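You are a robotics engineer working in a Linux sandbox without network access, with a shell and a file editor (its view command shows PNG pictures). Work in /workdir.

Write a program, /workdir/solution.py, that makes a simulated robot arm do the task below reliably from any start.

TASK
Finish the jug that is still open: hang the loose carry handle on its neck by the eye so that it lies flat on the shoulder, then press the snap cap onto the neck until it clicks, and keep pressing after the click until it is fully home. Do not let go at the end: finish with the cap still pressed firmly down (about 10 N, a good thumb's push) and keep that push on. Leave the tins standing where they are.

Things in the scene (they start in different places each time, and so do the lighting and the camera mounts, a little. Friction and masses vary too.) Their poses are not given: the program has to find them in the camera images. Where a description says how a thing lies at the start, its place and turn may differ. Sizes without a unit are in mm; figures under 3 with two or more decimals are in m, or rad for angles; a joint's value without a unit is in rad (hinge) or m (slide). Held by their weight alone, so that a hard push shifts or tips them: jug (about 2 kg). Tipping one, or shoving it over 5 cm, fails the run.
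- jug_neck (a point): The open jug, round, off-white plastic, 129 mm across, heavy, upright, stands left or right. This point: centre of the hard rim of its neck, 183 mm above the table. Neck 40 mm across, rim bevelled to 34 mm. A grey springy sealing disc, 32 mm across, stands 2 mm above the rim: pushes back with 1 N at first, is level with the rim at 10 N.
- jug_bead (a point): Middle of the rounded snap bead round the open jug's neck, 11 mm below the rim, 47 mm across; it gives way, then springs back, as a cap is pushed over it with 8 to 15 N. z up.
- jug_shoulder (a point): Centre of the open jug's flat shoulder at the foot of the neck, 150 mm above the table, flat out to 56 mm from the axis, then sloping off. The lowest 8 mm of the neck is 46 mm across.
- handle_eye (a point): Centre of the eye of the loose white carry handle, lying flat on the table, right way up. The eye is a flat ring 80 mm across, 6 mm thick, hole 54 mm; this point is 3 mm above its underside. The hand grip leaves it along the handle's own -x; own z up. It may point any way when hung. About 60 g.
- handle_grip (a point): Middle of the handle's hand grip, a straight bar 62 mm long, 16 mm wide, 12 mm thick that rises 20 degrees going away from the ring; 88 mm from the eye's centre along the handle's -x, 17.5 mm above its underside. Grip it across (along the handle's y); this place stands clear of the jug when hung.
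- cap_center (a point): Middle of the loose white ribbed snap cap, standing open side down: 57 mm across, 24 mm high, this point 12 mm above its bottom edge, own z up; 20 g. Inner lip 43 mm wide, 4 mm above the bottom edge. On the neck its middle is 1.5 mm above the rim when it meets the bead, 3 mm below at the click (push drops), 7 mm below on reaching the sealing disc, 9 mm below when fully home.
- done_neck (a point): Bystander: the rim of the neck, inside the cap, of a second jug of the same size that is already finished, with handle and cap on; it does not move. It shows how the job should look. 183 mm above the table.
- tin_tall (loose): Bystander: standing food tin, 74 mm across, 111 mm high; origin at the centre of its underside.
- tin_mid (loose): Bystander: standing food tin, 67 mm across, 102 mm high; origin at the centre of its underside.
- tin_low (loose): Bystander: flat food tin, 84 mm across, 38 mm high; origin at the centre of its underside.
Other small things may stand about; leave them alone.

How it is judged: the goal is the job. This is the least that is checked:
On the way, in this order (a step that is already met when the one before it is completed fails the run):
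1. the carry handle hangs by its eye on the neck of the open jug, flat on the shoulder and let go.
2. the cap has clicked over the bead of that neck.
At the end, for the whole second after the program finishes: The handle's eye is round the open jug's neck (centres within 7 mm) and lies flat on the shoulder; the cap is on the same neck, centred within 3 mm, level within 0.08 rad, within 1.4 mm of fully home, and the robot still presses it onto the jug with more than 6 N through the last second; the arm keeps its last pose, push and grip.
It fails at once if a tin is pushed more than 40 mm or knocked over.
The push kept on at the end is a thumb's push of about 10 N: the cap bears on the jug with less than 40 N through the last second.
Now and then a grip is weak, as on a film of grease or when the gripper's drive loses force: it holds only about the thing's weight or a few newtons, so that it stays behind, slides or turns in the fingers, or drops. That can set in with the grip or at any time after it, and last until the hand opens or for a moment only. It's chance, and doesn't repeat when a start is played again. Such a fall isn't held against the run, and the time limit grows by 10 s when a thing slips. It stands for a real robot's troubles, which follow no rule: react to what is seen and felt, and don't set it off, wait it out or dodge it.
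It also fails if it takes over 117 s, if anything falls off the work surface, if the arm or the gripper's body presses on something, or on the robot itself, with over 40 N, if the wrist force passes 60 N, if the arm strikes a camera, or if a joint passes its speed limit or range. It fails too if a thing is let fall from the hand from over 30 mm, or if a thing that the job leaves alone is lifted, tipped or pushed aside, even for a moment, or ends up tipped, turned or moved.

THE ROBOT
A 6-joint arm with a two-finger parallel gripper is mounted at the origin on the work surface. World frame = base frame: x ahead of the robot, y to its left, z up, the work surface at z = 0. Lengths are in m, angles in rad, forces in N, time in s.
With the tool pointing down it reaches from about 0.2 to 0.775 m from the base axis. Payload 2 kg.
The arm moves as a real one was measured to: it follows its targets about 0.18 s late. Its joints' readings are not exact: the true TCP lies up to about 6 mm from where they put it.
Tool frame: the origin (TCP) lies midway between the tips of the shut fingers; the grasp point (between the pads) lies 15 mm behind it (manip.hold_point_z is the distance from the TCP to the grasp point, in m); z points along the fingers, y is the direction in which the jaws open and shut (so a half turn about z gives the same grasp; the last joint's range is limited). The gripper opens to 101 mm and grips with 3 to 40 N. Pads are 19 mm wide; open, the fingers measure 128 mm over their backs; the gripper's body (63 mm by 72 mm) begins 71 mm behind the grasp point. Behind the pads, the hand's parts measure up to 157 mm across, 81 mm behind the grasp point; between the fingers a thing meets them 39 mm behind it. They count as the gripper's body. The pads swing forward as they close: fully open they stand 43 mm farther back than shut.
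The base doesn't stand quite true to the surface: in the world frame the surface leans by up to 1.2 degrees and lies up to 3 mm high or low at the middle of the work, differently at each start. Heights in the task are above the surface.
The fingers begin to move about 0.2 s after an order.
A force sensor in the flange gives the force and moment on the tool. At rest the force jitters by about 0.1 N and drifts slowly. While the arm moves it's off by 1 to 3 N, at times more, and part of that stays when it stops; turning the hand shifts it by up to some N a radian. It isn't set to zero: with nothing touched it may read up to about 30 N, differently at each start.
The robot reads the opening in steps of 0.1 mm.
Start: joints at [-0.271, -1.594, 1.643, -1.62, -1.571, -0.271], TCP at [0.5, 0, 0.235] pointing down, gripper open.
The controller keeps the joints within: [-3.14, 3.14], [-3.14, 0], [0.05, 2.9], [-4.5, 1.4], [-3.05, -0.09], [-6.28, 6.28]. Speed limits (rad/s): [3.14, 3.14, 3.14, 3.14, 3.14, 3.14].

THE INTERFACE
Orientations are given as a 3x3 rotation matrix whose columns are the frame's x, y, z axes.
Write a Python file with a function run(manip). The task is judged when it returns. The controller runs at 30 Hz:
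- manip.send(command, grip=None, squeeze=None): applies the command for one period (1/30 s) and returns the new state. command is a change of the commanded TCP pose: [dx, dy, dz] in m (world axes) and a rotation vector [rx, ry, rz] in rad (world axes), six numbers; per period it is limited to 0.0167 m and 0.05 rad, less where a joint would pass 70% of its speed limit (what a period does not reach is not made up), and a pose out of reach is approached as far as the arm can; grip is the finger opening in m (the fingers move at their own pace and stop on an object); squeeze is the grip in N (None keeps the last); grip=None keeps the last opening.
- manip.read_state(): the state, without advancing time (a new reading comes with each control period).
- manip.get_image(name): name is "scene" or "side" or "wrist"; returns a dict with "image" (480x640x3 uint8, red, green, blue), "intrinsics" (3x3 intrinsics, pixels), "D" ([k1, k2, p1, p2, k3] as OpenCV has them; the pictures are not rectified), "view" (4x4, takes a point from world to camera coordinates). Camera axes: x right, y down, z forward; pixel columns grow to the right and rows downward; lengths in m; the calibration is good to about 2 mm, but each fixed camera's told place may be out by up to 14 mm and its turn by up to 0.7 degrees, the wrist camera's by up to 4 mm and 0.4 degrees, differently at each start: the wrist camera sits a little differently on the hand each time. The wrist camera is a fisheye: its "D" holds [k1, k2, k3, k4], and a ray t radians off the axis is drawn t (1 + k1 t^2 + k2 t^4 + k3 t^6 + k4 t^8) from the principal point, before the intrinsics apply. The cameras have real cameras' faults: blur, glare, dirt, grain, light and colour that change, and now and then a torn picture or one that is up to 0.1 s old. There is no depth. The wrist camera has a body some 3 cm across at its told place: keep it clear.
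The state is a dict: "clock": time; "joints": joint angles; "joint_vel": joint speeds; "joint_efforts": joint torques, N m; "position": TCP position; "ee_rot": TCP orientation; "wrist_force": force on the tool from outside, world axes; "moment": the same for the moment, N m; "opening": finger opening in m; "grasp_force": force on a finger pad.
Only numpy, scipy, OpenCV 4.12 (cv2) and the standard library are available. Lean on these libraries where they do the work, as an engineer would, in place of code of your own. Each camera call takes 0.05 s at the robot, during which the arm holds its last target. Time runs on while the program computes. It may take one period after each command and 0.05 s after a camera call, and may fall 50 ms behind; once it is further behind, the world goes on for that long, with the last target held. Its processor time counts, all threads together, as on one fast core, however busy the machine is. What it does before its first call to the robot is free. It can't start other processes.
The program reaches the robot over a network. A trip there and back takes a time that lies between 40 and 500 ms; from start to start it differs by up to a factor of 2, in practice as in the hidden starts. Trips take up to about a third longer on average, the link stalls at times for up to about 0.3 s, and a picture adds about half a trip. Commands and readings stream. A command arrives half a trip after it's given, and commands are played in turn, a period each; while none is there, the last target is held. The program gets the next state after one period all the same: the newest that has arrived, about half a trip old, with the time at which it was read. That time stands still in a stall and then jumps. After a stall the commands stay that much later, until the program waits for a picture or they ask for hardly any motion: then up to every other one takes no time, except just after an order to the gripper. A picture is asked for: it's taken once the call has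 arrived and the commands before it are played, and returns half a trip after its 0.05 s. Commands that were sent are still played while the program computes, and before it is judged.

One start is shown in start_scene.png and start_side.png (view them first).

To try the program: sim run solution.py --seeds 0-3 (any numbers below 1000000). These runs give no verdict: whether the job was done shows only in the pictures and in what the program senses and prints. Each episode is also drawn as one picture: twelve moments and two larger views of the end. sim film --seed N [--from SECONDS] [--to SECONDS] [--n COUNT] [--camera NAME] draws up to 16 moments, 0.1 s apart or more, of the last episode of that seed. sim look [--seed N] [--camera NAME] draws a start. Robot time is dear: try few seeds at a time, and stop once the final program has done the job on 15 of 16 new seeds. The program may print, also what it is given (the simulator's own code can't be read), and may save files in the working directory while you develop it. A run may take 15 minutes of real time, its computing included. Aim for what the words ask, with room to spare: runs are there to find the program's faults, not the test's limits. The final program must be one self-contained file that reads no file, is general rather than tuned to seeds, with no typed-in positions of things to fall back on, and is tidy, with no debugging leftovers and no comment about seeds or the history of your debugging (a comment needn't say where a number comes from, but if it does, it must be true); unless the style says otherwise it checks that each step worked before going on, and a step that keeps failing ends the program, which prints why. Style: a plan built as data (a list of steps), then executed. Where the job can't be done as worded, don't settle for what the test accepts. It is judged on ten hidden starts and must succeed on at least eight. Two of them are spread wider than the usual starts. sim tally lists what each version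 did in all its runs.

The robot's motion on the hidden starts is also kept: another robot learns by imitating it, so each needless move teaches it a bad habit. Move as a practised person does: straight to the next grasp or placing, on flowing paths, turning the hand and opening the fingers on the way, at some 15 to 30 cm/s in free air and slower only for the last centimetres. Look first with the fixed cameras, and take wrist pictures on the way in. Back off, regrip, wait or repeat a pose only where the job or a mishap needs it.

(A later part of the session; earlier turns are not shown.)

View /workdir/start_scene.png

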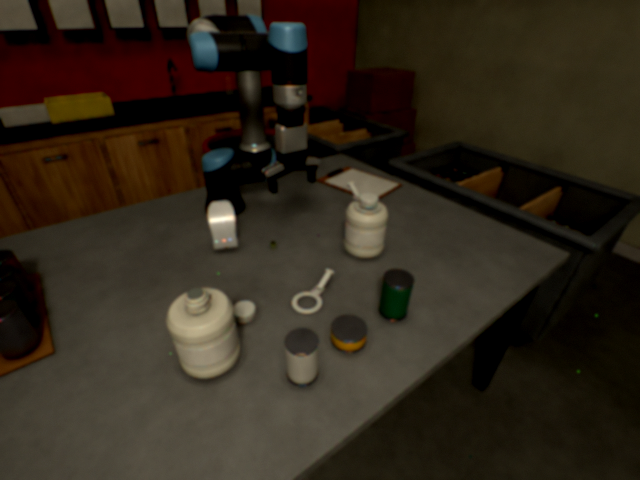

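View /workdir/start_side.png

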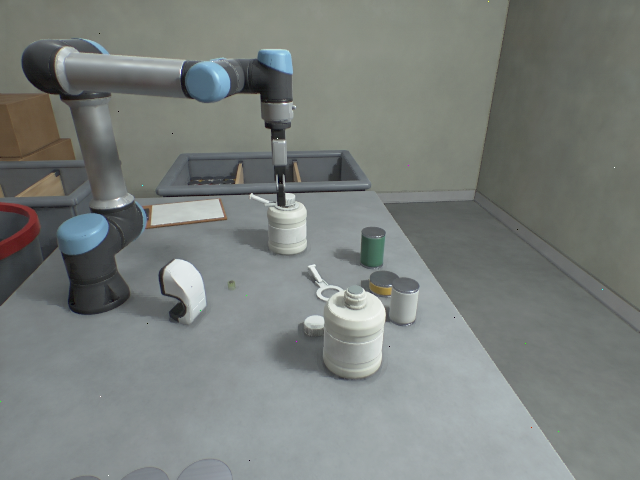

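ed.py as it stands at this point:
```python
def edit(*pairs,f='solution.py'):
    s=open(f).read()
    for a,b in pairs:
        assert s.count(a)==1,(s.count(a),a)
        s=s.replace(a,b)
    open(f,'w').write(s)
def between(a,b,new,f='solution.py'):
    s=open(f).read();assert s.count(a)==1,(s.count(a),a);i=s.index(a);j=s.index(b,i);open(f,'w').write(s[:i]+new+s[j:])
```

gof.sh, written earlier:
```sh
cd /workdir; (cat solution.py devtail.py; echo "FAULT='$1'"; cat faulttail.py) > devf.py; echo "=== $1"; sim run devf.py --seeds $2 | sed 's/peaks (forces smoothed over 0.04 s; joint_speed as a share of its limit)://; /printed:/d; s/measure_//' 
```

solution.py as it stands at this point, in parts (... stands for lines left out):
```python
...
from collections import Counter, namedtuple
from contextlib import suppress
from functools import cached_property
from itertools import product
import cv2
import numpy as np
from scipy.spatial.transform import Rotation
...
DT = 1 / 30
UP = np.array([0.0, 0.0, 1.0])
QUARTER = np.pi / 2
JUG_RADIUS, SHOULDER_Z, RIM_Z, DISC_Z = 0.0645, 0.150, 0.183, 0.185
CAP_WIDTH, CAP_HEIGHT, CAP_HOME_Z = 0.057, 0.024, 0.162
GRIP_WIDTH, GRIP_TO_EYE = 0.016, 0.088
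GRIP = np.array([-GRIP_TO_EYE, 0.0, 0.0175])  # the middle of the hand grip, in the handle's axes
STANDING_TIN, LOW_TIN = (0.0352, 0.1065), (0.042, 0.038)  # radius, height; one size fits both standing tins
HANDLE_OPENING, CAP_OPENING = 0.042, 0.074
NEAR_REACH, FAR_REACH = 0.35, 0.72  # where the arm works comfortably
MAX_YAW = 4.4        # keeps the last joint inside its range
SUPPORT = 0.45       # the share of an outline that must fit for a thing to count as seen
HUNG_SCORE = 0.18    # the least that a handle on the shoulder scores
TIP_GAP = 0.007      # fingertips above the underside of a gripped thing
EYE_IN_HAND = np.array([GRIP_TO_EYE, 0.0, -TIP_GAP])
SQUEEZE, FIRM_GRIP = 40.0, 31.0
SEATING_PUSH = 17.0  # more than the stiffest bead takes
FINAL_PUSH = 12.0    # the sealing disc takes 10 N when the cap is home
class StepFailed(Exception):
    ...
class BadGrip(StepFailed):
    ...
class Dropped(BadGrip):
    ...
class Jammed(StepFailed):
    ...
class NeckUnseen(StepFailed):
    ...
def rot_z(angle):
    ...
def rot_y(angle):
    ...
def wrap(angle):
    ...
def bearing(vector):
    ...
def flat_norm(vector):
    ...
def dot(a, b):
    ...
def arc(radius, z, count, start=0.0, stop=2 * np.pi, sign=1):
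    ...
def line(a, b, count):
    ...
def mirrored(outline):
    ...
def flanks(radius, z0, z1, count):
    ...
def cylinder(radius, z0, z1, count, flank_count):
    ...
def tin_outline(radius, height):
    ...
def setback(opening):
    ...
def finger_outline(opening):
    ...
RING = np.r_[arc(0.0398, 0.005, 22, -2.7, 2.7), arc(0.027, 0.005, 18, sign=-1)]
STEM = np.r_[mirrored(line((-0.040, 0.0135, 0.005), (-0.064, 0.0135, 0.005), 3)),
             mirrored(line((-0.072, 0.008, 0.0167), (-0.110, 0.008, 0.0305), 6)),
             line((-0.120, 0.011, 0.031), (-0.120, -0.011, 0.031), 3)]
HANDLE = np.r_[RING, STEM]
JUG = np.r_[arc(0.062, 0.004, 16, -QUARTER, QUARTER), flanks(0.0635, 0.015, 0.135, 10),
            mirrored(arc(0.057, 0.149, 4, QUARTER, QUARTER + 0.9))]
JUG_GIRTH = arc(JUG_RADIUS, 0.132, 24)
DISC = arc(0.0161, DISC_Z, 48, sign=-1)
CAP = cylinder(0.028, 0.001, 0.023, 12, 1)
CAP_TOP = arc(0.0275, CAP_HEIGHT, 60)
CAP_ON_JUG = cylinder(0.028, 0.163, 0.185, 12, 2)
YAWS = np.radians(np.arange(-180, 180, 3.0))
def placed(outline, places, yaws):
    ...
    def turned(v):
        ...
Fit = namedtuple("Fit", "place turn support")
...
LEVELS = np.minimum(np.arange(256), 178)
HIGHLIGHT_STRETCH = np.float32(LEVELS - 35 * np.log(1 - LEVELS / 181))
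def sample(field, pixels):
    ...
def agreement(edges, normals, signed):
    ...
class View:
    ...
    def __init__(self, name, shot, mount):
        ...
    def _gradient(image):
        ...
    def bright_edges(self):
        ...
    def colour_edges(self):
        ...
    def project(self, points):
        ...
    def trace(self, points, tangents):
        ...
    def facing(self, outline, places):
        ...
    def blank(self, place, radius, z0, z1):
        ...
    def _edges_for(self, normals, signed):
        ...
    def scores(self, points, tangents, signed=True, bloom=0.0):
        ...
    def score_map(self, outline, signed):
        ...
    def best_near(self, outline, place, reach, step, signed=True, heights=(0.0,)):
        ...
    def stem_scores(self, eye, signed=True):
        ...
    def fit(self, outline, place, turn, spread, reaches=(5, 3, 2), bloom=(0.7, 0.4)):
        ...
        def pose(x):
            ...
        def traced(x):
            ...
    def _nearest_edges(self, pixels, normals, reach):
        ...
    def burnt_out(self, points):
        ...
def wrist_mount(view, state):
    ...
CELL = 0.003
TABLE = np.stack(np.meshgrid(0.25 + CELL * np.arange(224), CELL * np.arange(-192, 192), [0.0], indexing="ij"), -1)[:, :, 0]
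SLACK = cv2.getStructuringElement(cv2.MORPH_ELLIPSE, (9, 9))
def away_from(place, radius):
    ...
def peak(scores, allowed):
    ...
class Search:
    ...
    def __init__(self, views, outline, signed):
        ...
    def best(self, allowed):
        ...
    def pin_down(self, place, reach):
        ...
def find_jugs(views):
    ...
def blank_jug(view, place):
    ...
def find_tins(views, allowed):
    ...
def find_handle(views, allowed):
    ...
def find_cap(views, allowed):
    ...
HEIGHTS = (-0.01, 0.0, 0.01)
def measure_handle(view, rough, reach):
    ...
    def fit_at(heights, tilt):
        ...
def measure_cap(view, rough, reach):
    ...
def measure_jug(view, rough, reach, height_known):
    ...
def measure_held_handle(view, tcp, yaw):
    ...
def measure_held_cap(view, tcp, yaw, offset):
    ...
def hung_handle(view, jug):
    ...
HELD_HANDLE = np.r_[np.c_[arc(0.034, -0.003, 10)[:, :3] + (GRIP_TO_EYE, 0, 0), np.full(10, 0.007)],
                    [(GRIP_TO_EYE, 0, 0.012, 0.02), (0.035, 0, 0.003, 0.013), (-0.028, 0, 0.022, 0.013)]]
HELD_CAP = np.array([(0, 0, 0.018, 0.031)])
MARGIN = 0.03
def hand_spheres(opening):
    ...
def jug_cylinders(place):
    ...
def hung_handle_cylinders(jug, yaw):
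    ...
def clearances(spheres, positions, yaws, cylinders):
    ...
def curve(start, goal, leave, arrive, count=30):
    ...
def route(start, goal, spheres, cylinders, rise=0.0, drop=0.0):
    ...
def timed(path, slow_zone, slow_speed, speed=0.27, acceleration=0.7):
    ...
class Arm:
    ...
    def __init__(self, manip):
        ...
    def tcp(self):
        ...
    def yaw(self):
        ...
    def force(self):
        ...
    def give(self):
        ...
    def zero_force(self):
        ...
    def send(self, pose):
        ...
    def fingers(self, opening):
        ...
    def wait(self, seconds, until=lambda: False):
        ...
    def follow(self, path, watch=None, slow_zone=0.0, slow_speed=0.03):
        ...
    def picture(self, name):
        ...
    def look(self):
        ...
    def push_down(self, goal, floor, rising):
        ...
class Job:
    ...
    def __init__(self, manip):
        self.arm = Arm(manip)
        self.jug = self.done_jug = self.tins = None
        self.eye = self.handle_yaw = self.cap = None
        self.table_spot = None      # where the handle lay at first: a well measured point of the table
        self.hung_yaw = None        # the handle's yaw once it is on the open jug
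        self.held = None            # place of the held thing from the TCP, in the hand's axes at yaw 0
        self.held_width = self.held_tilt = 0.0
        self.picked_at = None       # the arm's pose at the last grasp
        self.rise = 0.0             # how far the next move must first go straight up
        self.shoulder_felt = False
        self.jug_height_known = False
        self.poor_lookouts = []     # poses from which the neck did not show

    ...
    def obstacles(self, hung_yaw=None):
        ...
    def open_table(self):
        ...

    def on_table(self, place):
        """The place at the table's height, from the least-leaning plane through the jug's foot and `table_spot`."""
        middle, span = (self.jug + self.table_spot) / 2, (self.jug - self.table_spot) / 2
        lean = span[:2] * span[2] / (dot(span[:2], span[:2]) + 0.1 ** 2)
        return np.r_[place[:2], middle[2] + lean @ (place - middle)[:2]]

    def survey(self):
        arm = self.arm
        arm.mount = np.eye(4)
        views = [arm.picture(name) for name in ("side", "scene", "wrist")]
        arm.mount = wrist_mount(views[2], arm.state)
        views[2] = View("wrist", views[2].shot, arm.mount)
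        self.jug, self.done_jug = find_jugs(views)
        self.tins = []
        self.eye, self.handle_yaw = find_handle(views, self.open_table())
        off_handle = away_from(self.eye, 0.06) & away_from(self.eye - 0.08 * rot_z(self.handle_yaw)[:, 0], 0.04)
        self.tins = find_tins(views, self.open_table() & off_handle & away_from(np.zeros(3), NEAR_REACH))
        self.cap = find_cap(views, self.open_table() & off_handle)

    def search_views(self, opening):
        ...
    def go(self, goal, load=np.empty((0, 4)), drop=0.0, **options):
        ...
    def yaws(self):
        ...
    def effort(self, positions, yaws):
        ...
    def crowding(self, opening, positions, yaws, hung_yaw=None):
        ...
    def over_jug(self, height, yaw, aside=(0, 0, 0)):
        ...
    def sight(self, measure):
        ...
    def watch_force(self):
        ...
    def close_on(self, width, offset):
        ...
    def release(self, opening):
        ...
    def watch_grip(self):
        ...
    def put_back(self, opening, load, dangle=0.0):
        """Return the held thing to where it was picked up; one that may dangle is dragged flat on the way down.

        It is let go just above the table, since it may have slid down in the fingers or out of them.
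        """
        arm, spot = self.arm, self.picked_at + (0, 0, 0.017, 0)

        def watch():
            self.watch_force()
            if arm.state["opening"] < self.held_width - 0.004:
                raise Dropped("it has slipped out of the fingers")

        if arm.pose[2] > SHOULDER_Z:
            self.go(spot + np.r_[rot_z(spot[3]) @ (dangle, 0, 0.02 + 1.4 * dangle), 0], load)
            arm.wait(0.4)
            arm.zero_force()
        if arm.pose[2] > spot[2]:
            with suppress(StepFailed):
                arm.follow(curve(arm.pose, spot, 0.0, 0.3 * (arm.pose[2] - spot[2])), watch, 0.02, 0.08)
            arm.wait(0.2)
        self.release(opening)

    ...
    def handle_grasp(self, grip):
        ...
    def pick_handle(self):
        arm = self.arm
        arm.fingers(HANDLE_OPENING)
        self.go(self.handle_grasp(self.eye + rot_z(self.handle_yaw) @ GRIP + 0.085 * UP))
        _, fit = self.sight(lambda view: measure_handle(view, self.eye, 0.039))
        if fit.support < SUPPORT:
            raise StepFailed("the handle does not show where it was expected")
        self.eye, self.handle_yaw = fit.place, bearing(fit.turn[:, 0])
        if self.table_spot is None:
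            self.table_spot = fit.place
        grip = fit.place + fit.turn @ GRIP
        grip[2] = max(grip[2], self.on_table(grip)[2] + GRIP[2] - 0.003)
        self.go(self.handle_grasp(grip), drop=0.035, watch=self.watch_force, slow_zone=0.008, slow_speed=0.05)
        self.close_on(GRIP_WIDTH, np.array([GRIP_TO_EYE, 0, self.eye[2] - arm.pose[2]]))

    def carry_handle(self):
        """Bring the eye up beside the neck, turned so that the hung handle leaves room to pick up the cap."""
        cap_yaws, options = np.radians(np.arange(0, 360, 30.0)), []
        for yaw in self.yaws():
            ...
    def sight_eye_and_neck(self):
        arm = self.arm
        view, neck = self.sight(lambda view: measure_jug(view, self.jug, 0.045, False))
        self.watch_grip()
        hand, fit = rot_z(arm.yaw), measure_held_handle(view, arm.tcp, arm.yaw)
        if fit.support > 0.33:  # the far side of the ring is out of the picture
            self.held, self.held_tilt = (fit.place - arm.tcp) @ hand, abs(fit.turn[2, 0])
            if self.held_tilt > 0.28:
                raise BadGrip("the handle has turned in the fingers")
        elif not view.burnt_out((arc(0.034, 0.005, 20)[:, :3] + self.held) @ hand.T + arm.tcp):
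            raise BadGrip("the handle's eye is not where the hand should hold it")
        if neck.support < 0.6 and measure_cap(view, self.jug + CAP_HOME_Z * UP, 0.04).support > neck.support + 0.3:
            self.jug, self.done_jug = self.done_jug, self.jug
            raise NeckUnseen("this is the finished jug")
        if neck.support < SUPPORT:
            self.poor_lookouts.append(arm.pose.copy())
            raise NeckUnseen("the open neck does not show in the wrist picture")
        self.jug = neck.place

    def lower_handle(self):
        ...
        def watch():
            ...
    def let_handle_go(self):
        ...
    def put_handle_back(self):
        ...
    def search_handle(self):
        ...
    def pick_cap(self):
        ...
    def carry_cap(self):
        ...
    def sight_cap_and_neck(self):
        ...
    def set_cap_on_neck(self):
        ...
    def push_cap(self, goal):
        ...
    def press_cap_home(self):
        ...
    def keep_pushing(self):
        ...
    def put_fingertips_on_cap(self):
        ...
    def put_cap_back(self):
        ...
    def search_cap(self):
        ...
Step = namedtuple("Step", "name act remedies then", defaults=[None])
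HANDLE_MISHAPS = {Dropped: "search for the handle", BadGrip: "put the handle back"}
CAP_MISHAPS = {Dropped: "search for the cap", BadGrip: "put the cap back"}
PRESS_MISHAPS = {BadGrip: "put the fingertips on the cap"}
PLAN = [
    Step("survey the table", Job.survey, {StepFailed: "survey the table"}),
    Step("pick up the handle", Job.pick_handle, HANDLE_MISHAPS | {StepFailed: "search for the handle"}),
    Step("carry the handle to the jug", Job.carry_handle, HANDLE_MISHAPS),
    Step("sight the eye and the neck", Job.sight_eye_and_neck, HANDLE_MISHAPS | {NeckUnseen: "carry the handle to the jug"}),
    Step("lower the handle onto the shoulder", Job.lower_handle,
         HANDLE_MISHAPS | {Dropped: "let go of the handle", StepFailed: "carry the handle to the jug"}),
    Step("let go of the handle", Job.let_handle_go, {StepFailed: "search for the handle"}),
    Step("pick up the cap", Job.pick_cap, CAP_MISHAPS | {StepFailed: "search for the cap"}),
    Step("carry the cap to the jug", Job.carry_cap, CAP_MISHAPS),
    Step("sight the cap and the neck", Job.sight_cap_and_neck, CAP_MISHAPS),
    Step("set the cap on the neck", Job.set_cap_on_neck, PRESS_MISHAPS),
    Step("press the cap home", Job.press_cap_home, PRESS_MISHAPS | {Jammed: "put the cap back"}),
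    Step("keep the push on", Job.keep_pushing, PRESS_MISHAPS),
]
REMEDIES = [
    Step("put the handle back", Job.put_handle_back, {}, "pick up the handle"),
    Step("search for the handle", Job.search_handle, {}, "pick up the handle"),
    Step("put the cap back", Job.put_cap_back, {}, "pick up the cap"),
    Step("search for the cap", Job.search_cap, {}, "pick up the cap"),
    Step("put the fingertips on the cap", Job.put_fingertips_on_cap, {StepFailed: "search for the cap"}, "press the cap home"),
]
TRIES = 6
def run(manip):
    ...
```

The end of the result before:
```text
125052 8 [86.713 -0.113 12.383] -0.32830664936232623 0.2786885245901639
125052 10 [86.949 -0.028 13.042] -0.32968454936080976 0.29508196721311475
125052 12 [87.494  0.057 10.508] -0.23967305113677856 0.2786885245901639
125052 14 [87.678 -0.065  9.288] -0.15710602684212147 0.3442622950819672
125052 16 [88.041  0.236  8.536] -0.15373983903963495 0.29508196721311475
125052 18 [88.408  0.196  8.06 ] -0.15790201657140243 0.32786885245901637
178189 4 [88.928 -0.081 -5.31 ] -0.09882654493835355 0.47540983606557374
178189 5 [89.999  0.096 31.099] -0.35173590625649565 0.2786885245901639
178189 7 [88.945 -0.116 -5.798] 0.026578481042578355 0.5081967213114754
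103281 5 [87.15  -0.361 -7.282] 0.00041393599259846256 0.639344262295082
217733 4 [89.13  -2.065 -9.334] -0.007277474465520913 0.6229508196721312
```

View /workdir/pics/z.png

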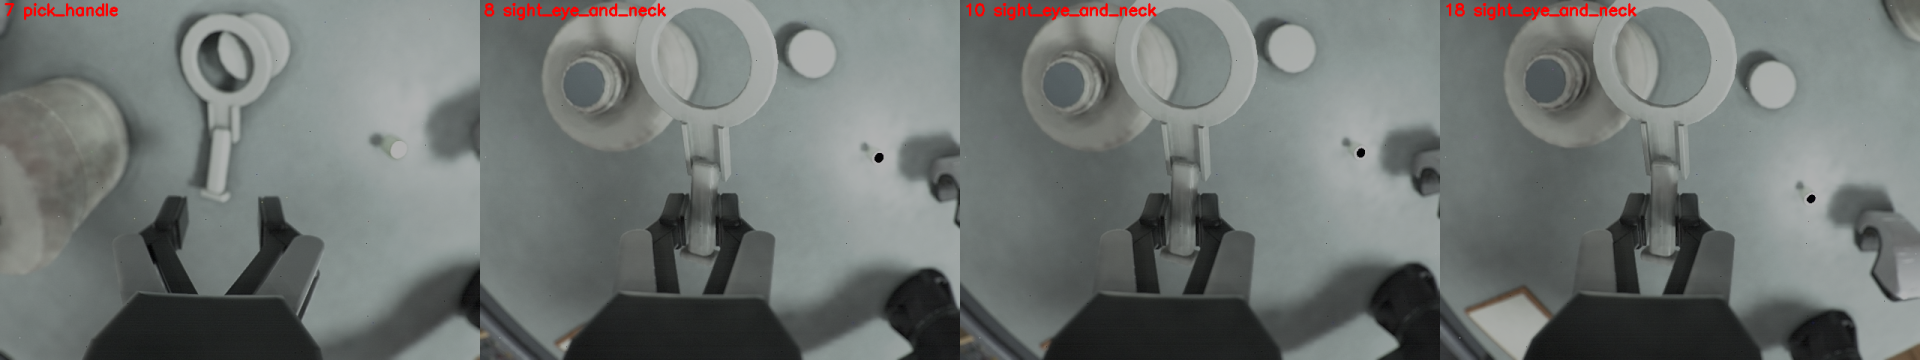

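```bash
cd /workdir; python3 - <<'E'
from ed import *
edit(("""self.eye[2] - arm.pose[2]]))
""","""self.eye[2] - arm.pose[2]]))
        if fit.turn[2, 2] < np.cos(0.15):
            shift = self.way_clear(np.array([self.eye, grip]))
            self.eye, self.picked_at = self.on_table(self.eye + shift), self.picked_at + np.r_[shift, 0]
            raise BadGrip("it was leaning on something and is held askew")
"""),
("    def survey(self):",'''    def way_clear(self, points):
        """The short level shift that takes these points farthest from the other things."""
        things = np.r_[self.obstacles()[:, :3], [(*self.cap[:2], CAP_WIDTH / 2)]]
        shifts = arc(0.06, 0.0, 12)[:, :3]
        gaps = flat_norm((points + shifts[:, None])[:, :, None, :2] - things[:, :2]) - things[:, 2]
        return shifts[np.argmax(gaps.min((1, 2)))]

    def survey(self):'''),
("""        if arm.pose[2] > spot[2]:
            with suppress(StepFailed):
                arm.follow(curve(arm.pose, spot, 0.0, 0.3 * (arm.pose[2] - spot[2])), watch, 0.02, 0.08)""",
"""        if arm.pose[2] > spot[2] or flat_norm(arm.pose - spot) > 0.01:
            with suppress(StepFailed):
                arm.follow(curve(arm.pose, spot, 0.0, 0.3 * abs(arm.pose[2] - spot[2])), watch, 0.02, 0.08)"""),
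("""        elif not view.burnt_out((arc(0.034, 0.005, 20)[:, :3] + self.held) @ hand.T + arm.tcp):
""","""        elif self.eye_doubts < 2 and not view.burnt_out((arc(0.034, 0.005, 20)[:, :3] + self.held) @ hand.T + arm.tcp):
            self.eye_doubts += 1  # if it never shows, the light is at fault and touch has to decide
"""),
("        self.jug_height_known = False\n","        self.jug_height_known = False\n        self.eye_doubts = 0\n"))
E
bash gof.sh dangle 11; sed -n '1,60p;400,1000p' solution.py
```

```text
=== dangle
seed 11: ran (39.2 s, 1.78 s of it while the program computed)
   {'wrist_N': 24.64, 'joint_speed': 0.36}
    0.0 pick_handle
        #3 handle [ 0.4156 -0.1023 -0.0003] d [ 0.1  2.4 -2.3] pitch -0.00 sup 0.85
    Could not carry the handle to the jug: the grip is weak. Next: put the handle back.
    5.7 put_handle_back
    6.1 pick_handle
        #4 handle [ 0.415  -0.1017  0.0001] d [-0.5  0.6  0.4] pitch -0.00 sup 0.85
    Could not carry the handle to the jug: it has slipped out of the fingers. Next: search for the handle.
    10.6 search_handle
        #7 handle [0.5224 0.0651 0.0125] d [ 0.4 -0.2 11. ] pitch -0.24 sup 0.84
    12.2 pick_handle
        #8 handle [0.5223 0.0667 0.0153] d [-0.1  1.6  2.8] pitch -0.23 sup 0.75
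    Could not pick up the handle: it was leaning on something and is held askew. Next: put the handle back.
    16.3 put_handle_back
    17.7 pick_handle
        #9 handle [ 0.5095  0.1249 -0.0007] d [ 2.7  0.2 -3.4] pitch 0.00 sup 0.90
        #10 jug [ 0.5913  0.22   -0.0011] d [ 2.8  6.9 -5.5] pitch -0.00 sup 1.00
        #10 held_handle [0.545  0.1448 0.2197] d [87.5 -0.1 -7.3] pitch 0.07 sup 0.61
        #11 jug [0.5924 0.2208 0.001 ] d [ 1.1  0.8 -0.1] pitch -0.00 sup 0.92
        #11 hung 0.28 dyaw -0.02 felt True seat err -1.8
    25.0 pick_cap
        #12 cap [0.5122 0.0371 0.0004] d [ 5.  -0.6  0.2] pitch -0.00 sup 0.88
        #13 jug [0.5914 0.2189 0.0009] d [-1.  -1.9 -0.1] pitch -0.00 sup 0.98
        #13 held_cap [0.5377 0.1878 0.2089] d [-0.1 -0.5  1. ] pitch -0.00 sup 0.65
    32.1 press_cap_home
    Done: the cap is home and held down with 12 N.
      after: Fz 12.1..12.4 lat 1.0 tcp-jug [  0.7   0.6 159.5] held [-0.0001 -0.0005  0.001 ] log 125052
seed 11 drawn, picture: /workdir/pics/film_65_11.png
1 run
"""Hang the carry handle on the open jug, then press the snap cap home and keep pushing.

Things are found by matching their outlines to edges in the pictures: roughly in all
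three cameras at the start, then finely with the wrist camera on the way in. The job
itself is PLAN, a list of steps that run() executes. Units are m, rad, N and s.
A thing's "place" is the point on its axis level with its underside.
"""
from collections import Counter, namedtuple
from contextlib import suppress
from functools import cached_property
from itertools import product

import cv2
import numpy as np
from scipy.spatial.transform import Rotation

cv2.setNumThreads(1)

DT = 1 / 30
UP = np.array([0.0, 0.0, 1.0])
QUARTER = np.pi / 2

JUG_RADIUS, SHOULDER_Z, RIM_Z, DISC_Z = 0.0645, 0.150, 0.183, 0.185
CAP_WIDTH, CAP_HEIGHT, CAP_HOME_Z = 0.057, 0.024, 0.162
GRIP_WIDTH, GRIP_TO_EYE = 0.016, 0.088
GRIP = np.array([-GRIP_TO_EYE, 0.0, 0.0175])  # the middle of the hand grip, in the handle's axes
STANDING_TIN, LOW_TIN = (0.0352, 0.1065), (0.042, 0.038)  # radius, height; one size fits both standing tins

HANDLE_OPENING, CAP_OPENING = 0.042, 0.074
NEAR_REACH, FAR_REACH = 0.35, 0.72  # where the arm works comfortably
MAX_YAW = 4.4        # keeps the last joint inside its range
SUPPORT = 0.45       # the share of an outline that must fit for a thing to count as seen
HUNG_SCORE = 0.18    # the least that a handle on the shoulder scores
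TIP_GAP = 0.007      # fingertips above the underside of a gripped thing
EYE_IN_HAND = np.array([GRIP_TO_EYE, 0.0, -TIP_GAP])
SQUEEZE, FIRM_GRIP = 40.0, 31.0
SEATING_PUSH = 17.0  # more than the stiffest bead takes
FINAL_PUSH = 12.0    # the sealing disc takes 10 N when the cap is home


class StepFailed(Exception):
    """A step's check did not pass; the message says why."""


class BadGrip(StepFailed):
    """The thing is not held as it should be."""


class Dropped(BadGrip):
    """The thing is not in the fingers."""


class Jammed(StepFailed):
    """The cap has met the neck off centre."""


class NeckUnseen(StepFailed):
    """The wrist picture does not show the open neck."""


        for view, spot in zip(views, spots):
            openness += max(view.best_near(DISC[::3], spot, 0.009, 0.0015)[1], 0) ** 2
            openness -= max(view.best_near(CAP_ON_JUG, spot, 0.009, 0.0015, False)[1], 0) ** 2
            stem += view.stem_scores(spot + SHOULDER_Z * UP, False) ** 2
        jugs.append((openness - stem.max(), place, spots))
    for *_, spots in jugs:
        for view, spot in zip(views, spots):
            blank_jug(view, spot)
    done, unfinished = sorted(jugs, key=lambda jug: jug[0])
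    return unfinished[1], done[1]


def blank_jug(view, place):
    view.blank(place, JUG_RADIUS + 0.001, 0, SHOULDER_Z)
    view.blank(place, 0.032, SHOULDER_Z, 0.189)


def find_tins(views, allowed):
    """(place, radius, height) of the tins, clearest first; each is blanked before the next is sought."""
    fixed = [view for view in views if view.name != "wrist"]
    cap_like = cv2.dilate(Search(views, CAP, True).fused, SLACK)
    tins, sought = [], [STANDING_TIN, STANDING_TIN, LOW_TIN]
    while sought:
        searches = {size: Search(fixed, tin_outline(*size), False) for size in dict.fromkeys(sought)}
        found = {size: search.best(allowed & (2 * search.fused > cap_like)) for size, search in searches.items()}
        size = max(found, key=lambda s: found[s][1])
        rough, score = found[size]
        if score < 0.08:
            break
        place, spots = searches[size].pin_down(rough, 0.02)
        for view, spot in zip(fixed, spots):
            view.blank(spot, size[0] + 0.004, 0, size[1] + 0.005)
        allowed = allowed & away_from(place, 0.07)
        tins.append((place, size[0] + 0.002, size[1] + 0.005))
        sought.remove(size)
    return tins


def find_handle(views, allowed):
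    """Place of the loose handle's eye, and its yaw."""
    search = Search(views, RING, True)
    place, _ = search.pin_down(search.best(allowed)[0], 0.024)
    stem = 0.0
    for view in views:
        spot, seen = view.best_near(RING, place, 0.018, 0.0015)
        stem += (seen > 0.15) * view.stem_scores(spot) ** 2
    return place, YAWS[np.argmax(stem)]


def find_cap(views, allowed):
    """Place of the loose cap."""
    search = Search(views, CAP, True)
    return search.pin_down(search.best(allowed)[0], 0.018)[0]


# ---------------------------------------------------------------- close looks with the wrist camera

HEIGHTS = (-0.01, 0.0, 0.01)


def measure_handle(view, rough, reach):
    """Fit of a handle near `rough`. It lies flat, unless after a fall it clearly leans on something."""
    def fit_at(heights, tilt):
        eye, _ = view.best_near(RING, rough, reach, 0.0015, heights=heights)
        yaw = YAWS[np.argmax(view.stem_scores(eye))]
        return view.fit(HANDLE, eye, rot_z(yaw), [0.004, 0.004, 0.008, tilt, tilt, 0.05], (6, 5, 3, 2))

    flat = fit_at(HEIGHTS, 0.01)
    if flat.support > 0.6:
        return flat
    leaning = fit_at((0.01, 0.02), 0.2)
    return leaning if leaning.support > flat.support + 0.15 else flat


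def measure_cap(view, rough, reach):
    """Fit of the cap that stands near `rough`, whose height is trusted more than the cap's blurred size."""
    place, _ = view.best_near(CAP_TOP[::2], rough, reach, 0.001)
    return view.fit(CAP_TOP, place, np.eye(3), [0.004, 0.004, 0.002, 0.001, 0.001, 0.001], bloom=(0.8, 0.6))


def measure_jug(view, rough, reach, height_known):
    """Fit of the open jug near `rough`, from its sealing disc."""
    heights, spread = ((0.0,), 0.001) if height_known else (HEIGHTS, 0.008)
    place, _ = view.best_near(np.r_[DISC[::3], JUG_GIRTH[::2]], rough, reach, 0.0015, heights=heights)
    place, _ = view.best_near(DISC[::2], place, 0.005, 0.0005, heights=heights)
    return view.fit(DISC, place, np.eye(3), [0.004, 0.004, spread, 0.001, 0.001, 0.001], (3, 2, 2), (0.7, 0.4))


def measure_held_handle(view, tcp, yaw):
    """Fit of the gripped handle; it may have slid or pivoted between the pads."""
    hand, pivot = rot_z(yaw), 0.012 * UP
    slides = np.array(list(product(np.arange(-0.009, 0.0091, 0.0015), [0.0], np.arange(-0.016, 0.0081, 0.004))))
    guesses = []
    for pitch in np.arange(-0.4, 0.6, 0.08):
        turn = hand @ rot_y(pitch)
        places = tcp + (pivot + slides) @ hand.T + turn @ (EYE_IN_HAND - pivot)
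        scores = view.scores(HANDLE[:, :3] @ turn.T + places[:, None], HANDLE[:, 3:] @ turn.T)
        scores -= 3 * np.linalg.norm(slides, axis=1) + 0.1 * abs(pitch)
        guesses.append((scores.max(), places[np.argmax(scores)], turn))
    _, place, turn = max(guesses, key=lambda guess: guess[0])
    return view.fit(HANDLE, place, turn, [0.003, 0.001, 0.004, 0.005, 0.02, 0.01])


def measure_held_cap(view, tcp, yaw, offset):
    """Fit of the gripped cap, expected at `offset` from the TCP; it may have slid along the fingers."""
    hand, slides = rot_z(yaw), np.arange(-0.016, 0.0081, 0.001)
    places = tcp + hand @ offset + slides[:, None] * UP
    scores = view.scores(*view.facing(CAP_TOP, places)) - 5 * np.abs(slides)
    return view.fit(CAP_TOP, places[np.argmax(scores)], hand, [0.0003, 0.0005, 0.003, 0.001, 0.001, 0.001], (4, 2, 2), (0.5, 1.0))


def hung_handle(view, jug):
    """(yaw, score) of the stem of a handle that lies on the jug's shoulder round the neck."""
    eyes = jug + np.array(list(product(*[np.arange(-0.004, 0.0041, 0.002)] * 2, [SHOULDER_Z])))
    scores = view.scores(*placed(STEM, eyes[:, None], YAWS)).max(0)
    return YAWS[np.argmax(scores)], float(scores.max())


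# ---------------------------------------------------------------- paths

HELD_HANDLE = np.r_[np.c_[arc(0.034, -0.003, 10)[:, :3] + (GRIP_TO_EYE, 0, 0), np.full(10, 0.007)],
                    [(GRIP_TO_EYE, 0, 0.012, 0.02), (0.035, 0, 0.003, 0.013), (-0.028, 0, 0.022, 0.013)]]
HELD_CAP = np.array([(0, 0, 0.018, 0.031)])
MARGIN = 0.03


def hand_spheres(opening):
    """Rows (x, y, z, radius) that cover the hand, about the TCP, at yaw 0."""
    y, z = opening / 2, setback(opening)
    finger = np.array([(0, y + 0.007, z + 0.008, 0.012), (0, y + 0.007, z + 0.028, 0.012), (0, y + 0.012, z + 0.053, 0.018)])
    body_and_camera = [(0, 0, 0.12, 0.046), (0, 0, 0.17, 0.046), (0.0856, -0.0116, 0.174, 0.022)]
    return np.r_[finger, finger * (1, -1, 1, 1), body_and_camera]


def jug_cylinders(place):
    """Rows (x, y, radius, bottom, top) that cover a jug."""
    x, y, z = place
    return [(x, y, JUG_RADIUS, z, z + SHOULDER_Z), (x, y, 0.029, z, z + 0.187)]


def hung_handle_cylinders(jug, yaw):
    return [(*(jug - out * rot_z(yaw)[:, 0])[:2], 0.015, jug[2] + bottom, jug[2] + top)
            for out, bottom, top in ((0.06, 0.15, 0.166), (0.085, 0.158, 0.177), (0.11, 0.168, 0.186))]


def clearances(spheres, positions, yaws, cylinders):
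    """Gap between each sphere and each cylinder, for each pose of the hand."""
    centres = placed(np.c_[spheres[:, :3], spheres[:, :3]], positions, yaws)[0][..., None, :]
    out = flat_norm(centres[..., :2] - cylinders[:, :2]) - cylinders[:, 2]
    above = np.maximum(centres[..., 2] - cylinders[:, 4], cylinders[:, 3] - centres[..., 2])
    gap = np.hypot(np.maximum(out, 0), np.maximum(above, 0)) + np.minimum(np.maximum(out, above), 0)
    return gap - spheres[:, 3:]


def curve(start, goal, leave, arrive, count=30):
    """Poses (x, y, z, yaw) on a cubic curve that starts upward by `leave` and ends downward by `arrive`."""
    t = np.linspace(0, 1, count)[:, None]
    b, c = start + (0, 0, leave, 0), goal + (0, 0, arrive, 0)
    return (1 - t) ** 3 * start + 3 * t * (1 - t) ** 2 * b + 3 * t ** 2 * (1 - t) * c + t ** 3 * goal


def route(start, goal, spheres, cylinders, rise=0.0, drop=0.0):
    """The shortest curve that keeps clear, after a straight `rise` and before a straight `drop`."""
    first, last = start + (0, 0, rise, 0), goal + (0, 0, drop, 0)
    bends = np.array([0.0, 0.03, 0.06, 0.1, 0.15, 0.22, 0.3, 0.4])
    curves = np.array([curve(first, last, a, b) for a in bends[int(rise > 0):] for b in bends[int(drop > 0):]])
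    gaps = clearances(spheres, curves[..., :3], curves[..., 3], cylinders)
    wanted = np.minimum(np.minimum(gaps[0, 0], gaps[0, -1]) - 0.002, MARGIN)
    shortfall = np.maximum(wanted - gaps, 0).max((1, 2, 3))
    length = np.linalg.norm(np.diff(curves[..., :3], axis=1), axis=2).sum(1)
    return np.r_[[start], curves[np.argmin(length + 30 * shortfall)], [goal]]


def timed(path, slow_zone, slow_speed, speed=0.27, acceleration=0.7):
    """One pose per control period along the path, with smooth ends and a slow last stretch."""
    metric = np.array([1, 1, 1, 0.2])
    distance = np.r_[0, np.cumsum(np.linalg.norm(np.diff(path, axis=0) * metric, axis=1) + 1e-9)]
    length, along, v = distance[-1], [0.0], 0.0
    while along[-1] < length:
        left = length - along[-1]
        braking = np.sqrt(2 * acceleration * max(left - slow_zone, 0) + slow_speed ** 2)
        v = min(v + acceleration * DT, speed, braking)
        along.append(min(along[-1] + v * DT, length))
    along = np.convolve(np.pad(along, 5, "edge"), np.ones(6) / 6, "valid")[1:]
    return np.stack([np.interp(along, distance, path[:, i]) for i in range(4)], 1)


# ---------------------------------------------------------------- the arm

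class Arm:
    """The robot with its hand pointing down; `pose` is the commanded (x, y, z, yaw)."""

    def __init__(self, manip):
        self.manip, self.state = manip, manip.read_state()
        self.pose = np.r_[self.state["position"], bearing(self.state["ee_rot"][:, 0])]
        self.mount, self.opening = np.eye(4), self.state["opening"]
        self.orders = {}
        self.weakest_grip = 0.0  # since the last look
        self.zero_force()

    @property
    def tcp(self):
        return self.state["position"]

    @property
    def yaw(self):
        return self.pose[3]

    @property
    def force(self):
        return np.mean(self.forces, axis=0) - self.force_zero

    @property
    def give(self):
        """The arm's measured upward give, in m per N; it grows with the reach."""
        return flat_norm(self.pose) ** 2 / 4300

    def zero_force(self):
        self.force_zero = self.state["wrist_force"]
        self.forces = [self.force_zero]

    def send(self, pose):
        change = pose - self.pose
        self.state = self.manip.send(np.r_[change[:3], 0, 0, change[3]], **self.orders)
        self.pose, self.orders = np.array(pose), {}
        self.forces = [self.forces[-1], self.state["wrist_force"]]
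        self.weakest_grip = min(self.weakest_grip, self.state["grasp_force"])

    def fingers(self, opening):
        """Order the fingers along with the next command."""
        self.orders, self.opening = {"grip": opening, "squeeze": SQUEEZE}, opening

    def wait(self, seconds, until=lambda: False):
        """Hold still for some seconds or until the condition holds; returns whether it did."""
        for _ in range(round(seconds / DT)):
            self.send(self.pose)
            if until():
                return True
        return False

    def follow(self, path, watch=None, slow_zone=0.0, slow_speed=0.03):
        """Move along the path; `watch` is called each period and may raise StepFailed."""
< truncated lines 334-405 >
...an = (self.jug + self.table_spot) / 2, (self.jug - self.table_spot) / 2
        lean = span[:2] * span[2] / (dot(span[:2], span[:2]) + 0.1 ** 2)
        return np.r_[place[:2], middle[2] + lean @ (place - middle)[:2]]

    def way_clear(self, points):
        """The short level shift that takes these points farthest from the other things."""
        things = np.r_[self.obstacles()[:, :3], [(*self.cap[:2], CAP_WIDTH / 2)]]
        shifts = arc(0.06, 0.0, 12)[:, :3]
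        gaps = flat_norm((points + shifts[:, None])[:, :, None, :2] - things[:, :2]) - things[:, 2]
        return shifts[np.argmax(gaps.min((1, 2)))]

    def survey(self):
        arm = self.arm
        arm.mount = np.eye(4)
        views = [arm.picture(name) for name in ("side", "scene", "wrist")]
        arm.mount = wrist_mount(views[2], arm.state)
        views[2] = View("wrist", views[2].shot, arm.mount)
        self.jug, self.done_jug = find_jugs(views)
        self.tins = []
        self.eye, self.handle_yaw = find_handle(views, self.open_table())
        off_handle = away_from(self.eye, 0.06) & away_from(self.eye - 0.08 * rot_z(self.handle_yaw)[:, 0], 0.04)
        self.tins = find_tins(views, self.open_table() & off_handle & away_from(np.zeros(3), NEAR_REACH))
        self.cap = find_cap(views, self.open_table() & off_handle)

    def search_views(self, opening):
        """Let go, then yield pictures from all cameras with the wrist camera over one part of the table after another."""
        arm, middle = self.arm, (self.jug + self.done_jug) / 2
        self.release(opening)
        spots = [middle[:2] + (dx, dy) for dx in (-0.08, 0.1) for dy in (-0.15, 0.15)]
        viewpoint = np.r_[arm.pose[:2], max(arm.pose[2] + 0.04, 0.24), arm.yaw]
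        while True:
            self.go(viewpoint)
            views = [arm.look(), arm.picture("side"), arm.picture("scene")]
            for view in views:
                blank_jug(view, self.jug)
                blank_jug(view, self.done_jug)
                for place, radius, height in self.tins:
                    view.blank(place, radius + 0.004, 0, height + 0.004)
            yield views
            if not spots:
                return
            spots.sort(key=lambda spot: flat_norm(spot - arm.pose[:2]))
            viewpoint = np.r_[spots.pop(0), 0.3, arm.yaw]

    # -- moving

    def go(self, goal, load=np.empty((0, 4)), drop=0.0, **options):
        spheres = np.r_[hand_spheres(self.held_width if len(load) else self.arm.opening), load]
        path = route(self.arm.pose, goal, spheres, self.obstacles(), self.rise, drop)
        self.rise = 0.0
        self.arm.follow(path, **options)

    def yaws(self):
        """Yaws the hand may turn to next."""
        yaws = self.arm.yaw + np.radians(np.arange(-180, 180, 6.0))
        return yaws[np.abs(yaws) < MAX_YAW]

    def effort(self, positions, yaws):
        """Cost, in m of travel, of going to these poses; prohibitive at the edge of the reach."""
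        beyond = np.maximum(flat_norm(positions) - FAR_REACH, 0) + np.maximum(NEAR_REACH - flat_norm(positions), 0)
        return flat_norm(positions - self.arm.pose[:3]) + 0.09 * np.abs(yaws - self.arm.yaw) + 20 * beyond

    def crowding(self, opening, positions, yaws, hung_yaw=None):
        """Cost, in m of travel, of the hand being close to other things at these poses."""
        gap = clearances(hand_spheres(opening), positions, yaws, self.obstacles(hung_yaw))
        return 200 * (np.maximum(MARGIN - gap, 0) ** 2).sum((-2, -1))

    def over_jug(self, height, yaw, aside=(0, 0, 0)):
        """The pose that holds the gripped thing `height` above the jug's foot, `aside` in the hand's axes."""
        return np.r_[self.jug + height * UP + rot_z(yaw) @ (aside - self.held), yaw]

    def sight(self, measure):
        """A wrist view and the measure's fit to it; one that fits poorly may be torn and is taken again once."""
        view = self.arm.look()
        fit = measure(view)
        if fit.support < SUPPORT:
            view = self.arm.look()
            fit = measure(view)
        return view, fit

    def watch_force(self):
        if np.linalg.norm(self.arm.force) > 14:
            self.rise = 0.03
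            raise StepFailed("the hand has run into something")

    # -- gripping

    def close_on(self, width, offset):
        """Grip a thing of this width whose place is at `offset` from the TCP.

        The fingers are not told to shut, so that if it drops they do not swing down over it.
        """
        arm = self.arm
        arm.fingers(width - 0.009)
        arm.wait(1.3, lambda: arm.state["grasp_force"] > FIRM_GRIP or arm.state["opening"] < width - 0.007)
        self.held_width, self.picked_at, self.rise = arm.state["opening"], arm.pose.copy(), 0.02
        if abs(self.held_width - width) > 0.005:
            raise Dropped(f"the fingers closed to {self.held_width * 1000:.0f} mm")
        self.held, self.held_tilt = offset, 0.0
        self.watch_grip()

    def release(self, opening):
        arm = self.arm
        if arm.opening < opening:
            arm.fingers(opening)
            arm.wait(1.5, lambda: arm.state["opening"] > min(self.held_width + 0.006, opening - 0.002))
            self.rise = 0.035
        self.held = None

    def watch_grip(self):
        """A weak grip counts only while the thing is low enough to be put back before it falls."""
        if self.arm.state["opening"] < self.held_width - 0.004:
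            raise Dropped("it has slipped out of the fingers")
        if self.arm.state["grasp_force"] < FIRM_GRIP and self.arm.tcp[2] < self.picked_at[2] + 0.07:
            raise BadGrip("the grip is weak")

    def put_back(self, opening, load, dangle=0.0):
        """Return the held thing to where it was picked up; one that may dangle is dragged flat on the way down.

        It is let go just above the table, since it may have slid down in the fingers or out of them.
        """
        arm, spot = self.arm, self.picked_at + (0, 0, 0.017, 0)

        def watch():
            self.watch_force()
            if arm.state["opening"] < self.held_width - 0.004:
                raise Dropped("it has slipped out of the fingers")

        if arm.pose[2] > SHOULDER_Z:
            self.go(spot + np.r_[rot_z(spot[3]) @ (dangle, 0, 0.02 + 1.4 * dangle), 0], load)
            arm.wait(0.4)
            arm.zero_force()
        if arm.pose[2] > spot[2] or flat_norm(arm.pose - spot) > 0.01:
            with suppress(StepFailed):
                arm.follow(curve(arm.pose, spot, 0.0, 0.3 * abs(arm.pose[2] - spot[2])), watch, 0.02, 0.08)
            arm.wait(0.2)
        self.release(opening)

    # -- the handle

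    def handle_grasp(self, grip):
        """The pose that grips the handle with its eye under the wrist camera."""
        yaw = self.arm.yaw + wrap(self.handle_yaw - self.arm.yaw)
        yaw -= 2 * np.pi * np.sign(yaw) * (abs(yaw) > MAX_YAW + 0.3)
        return np.r_[grip + (TIP_GAP - GRIP[2]) * UP, yaw]

    def pick_handle(self):
        arm = self.arm
        arm.fingers(HANDLE_OPENING)
        self.go(self.handle_grasp(self.eye + rot_z(self.handle_yaw) @ GRIP + 0.085 * UP))
        _, fit = self.sight(lambda view: measure_handle(view, self.eye, 0.039))
        if fit.support < SUPPORT:
            raise StepFailed("the handle does not show where it was expected")
        self.eye, self.handle_yaw = fit.place, bearing(fit.turn[:, 0])
        if self.table_spot is None:
            self.table_spot = fit.place
        grip = fit.place + fit.turn @ GRIP
        grip[2] = max(grip[2], self.on_table(grip)[2] + GRIP[2] - 0.003)
        self.go(self.handle_grasp(grip), drop=0.035, watch=self.watch_force, slow_zone=0.008, slow_speed=0.05)
        self.close_on(GRIP_WIDTH, np.array([GRIP_TO_EYE, 0, self.eye[2] - arm.pose[2]]))
        if fit.turn[2, 2] < np.cos(0.15):
            shift = self.way_clear(np.array([self.eye, grip]))
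            self.eye, self.picked_at = self.on_table(self.eye + shift), self.picked_at + np.r_[shift, 0]
            raise BadGrip("it was leaning on something and is held askew")

    def carry_handle(self):
        """Bring the eye up beside the neck, turned so that the hung handle leaves room to pick up the cap."""
        cap_yaws, options = np.radians(np.arange(0, 360, 30.0)), []
        for yaw in self.yaws():
            cost = self.effort(self.over_jug(SHOULDER_Z, yaw)[:3], yaw) / 2
            cost += self.crowding(CAP_OPENING, np.tile(self.cap, (len(cap_yaws), 1)), cap_yaws, yaw).min()
            for side in (-0.08, 0.08):
                pose = self.over_jug(DISC_Z + 0.03, yaw, (0.012, side, 0))
                tried = sum(flat_norm(pose - poor) < 0.06 for poor in self.poor_lookouts)
                options.append((cost + self.effort(pose[:3], yaw) + tried, pose))
        self.go(min(options, key=lambda option: option[0])[1], HELD_HANDLE, watch=self.watch_grip)

    def sight_eye_and_neck(self):
        arm = self.arm
        view, neck = self.sight(lambda view: measure_jug(view, self.jug, 0.045, False))
        self.watch_grip()
        hand, fit = rot_z(arm.yaw), measure_held_handle(view, arm.tcp, arm.yaw)
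        if fit.support > 0.33:  # the far side of the ring is out of the picture
            self.held, self.held_tilt = (fit.place - arm.tcp) @ hand, abs(fit.turn[2, 0])
            if self.held_tilt > 0.28:
                raise BadGrip("the handle has turned in the fingers")
        elif self.eye_doubts < 2 and not view.burnt_out((arc(0.034, 0.005, 20)[:, :3] + self.held) @ hand.T + arm.tcp):
            self.eye_doubts += 1  # if it never shows, the light is at fault and touch has to decide
            raise BadGrip("the handle's eye is not where the hand should hold it")
        if neck.support < 0.6 and measure_cap(view, self.jug + CAP_HOME_Z * UP, 0.04).support > neck.support + 0.3:
            self.jug, self.done_jug = self.done_jug, self.jug
            raise NeckUnseen("this is the finished jug")
        if neck.support < SUPPORT:
            self.poor_lookouts.append(arm.pose.copy())
            raise NeckUnseen("the open neck does not show in the wrist picture")
        self.jug = neck.place

    def lower_handle(self):
        """Thread the eye over the neck and go down until the shoulder is felt."""
        arm, self.shoulder_felt = self.arm, False
        lean = 0.05 * self.held_tilt * (self.held_tilt > 0.12)  # a tilted handle touches with its edge first
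        seat = self.over_jug(SHOULDER_Z + lean, arm.yaw)
        top = seat + (0, 0, DISC_Z - SHOULDER_Z + 0.008, 0)

        def watch():
            self.rise = max(top[2] + 0.01 - arm.pose[2], 0)
            self.watch_grip()
            if np.linalg.norm(arm.force) > 8 and arm.tcp[2] > seat[2] + 0.012:
                raise StepFailed("the eye has caught on the neck")

        arm.follow(np.r_[curve(arm.pose, top, 0.0, 0.025), [seat - (0, 0, 0.001, 0)]], watch, 0.045, 0.06)
        for _ in range(round(2.5 / DT)):
            watch()
            arrived = arm.tcp[2] < seat[2] + 0.004
            if arm.force[2] > (2.5 if arrived else 6.0):
                self.shoulder_felt = True
                break
            arm.push_down(18.0, seat[2] - 0.008 if arrived else arm.pose[2], rising=False)
        if not self.shoulder_felt and hung_handle(arm.look(), self.jug)[1] < HUNG_SCORE:
            raise BadGrip("the handle is neither felt nor seen on the shoulder")
        if self.shoulder_felt and arm.weakest_grip > FIRM_GRIP and not lean and abs(self.held[2] + TIP_GAP) < 0.003:
            self.jug = self.jug + (arm.tcp[2] + 0.001 - seat[2]) * UP  # touch tells the height better than sight
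            self.jug_height_known = True

    def let_handle_go(self):
        arm = self.arm
        arm.send(arm.pose + (0, 0, 0.001, 0))
        self.release(HANDLE_OPENING)
        if arm.state["grasp_force"] > 3:
            raise StepFailed("the fingers have not opened")
        view = arm.picture("wrist") if self.shoulder_felt else arm.look()
        neck = measure_jug(view, self.jug, 0.006, self.jug_height_known)
        if neck.support >= SUPPORT:
            self.jug = neck.place
        yaw, score = hung_handle(view, self.jug)
        if score < HUNG_SCORE and not self.shoulder_felt:
            raise StepFailed("the handle does not lie on the shoulder")
        self.hung_yaw = arm.yaw if self.shoulder_felt else yaw

    def put_handle_back(self):
        self.put_back(HANDLE_OPENING, HELD_HANDLE, GRIP_TO_EYE)

    def search_handle(self):
        for views in self.search_views(HANDLE_OPENING):
            fit = measure_handle(views[0], find_handle(views, self.open_table())[0], 0.033)
            if fit.support > 0.5:
                self.eye, self.handle_yaw = fit.place, bearing(fit.turn[:, 0])
                return
        raise StepFailed("it does not lie right way up anywhere in view")

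    # -- the cap

    def pick_cap(self):
        """Look from behind the cap, with the camera nearly over it, then slide the fingers round it."""
        arm, yaws = self.arm, self.yaws()
        self.cap = self.on_table(self.cap)
        sink = (TIP_GAP - setback(CAP_WIDTH)) * UP
        lookouts = self.cap + 0.085 * UP - 0.04 * np.c_[np.cos(yaws), np.sin(yaws), 0 * yaws]
        cost = self.effort(lookouts, yaws) + self.crowding(CAP_OPENING, lookouts, yaws)
        best = np.argmin(cost + 2 * self.crowding(CAP_OPENING, np.tile(self.cap + sink, (len(yaws), 1)), yaws))
        arm.fingers(CAP_OPENING)
        self.go(np.r_[lookouts[best], yaws[best]])
        _, fit = self.sight(lambda view: measure_cap(view, self.cap, 0.045))
        if fit.support < SUPPORT:
            raise StepFailed("the cap does not show where it was expected")
        self.cap = fit.place
        self.go(np.r_[self.cap + sink, arm.yaw], drop=0.02, watch=self.watch_force, slow_zone=0.008, slow_speed=0.05)
        self.close_on(CAP_WIDTH, -sink)

    def carry_cap(self):
        """Bring the cap up just short of the neck, where the wrist camera sees both."""
        poses = np.array([self.over_jug(DISC_Z + 0.025, yaw, aside) for yaw in self.yaws()
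                          for aside in ((-0.05, 0, 0), (-0.042, 0.04, 0), (-0.042, -0.04, 0), (-0.02, 0.06, 0), (-0.02, -0.06, 0))])
        self.go(poses[np.argmin(self.effort(poses[:, :3], poses[:, 3]))], HELD_CAP, watch=self.watch_grip)

    def sight_cap_and_neck(self):
        """Refine both; where glare hides one of them, its earlier measurement stands."""
        arm = self.arm
        view, neck = self.sight(lambda view: measure_jug(view, self.jug, 0.015, self.jug_height_known))
        self.watch_grip()
        cap = measure_held_cap(view, arm.tcp, arm.yaw, self.held)
        if neck.support >= SUPPORT:
            self.jug = neck.place
        if cap.support > 0.4:
            self.held = (cap.place - arm.tcp) @ rot_z(arm.yaw)

    def set_cap_on_neck(self):
        arm = self.arm
```

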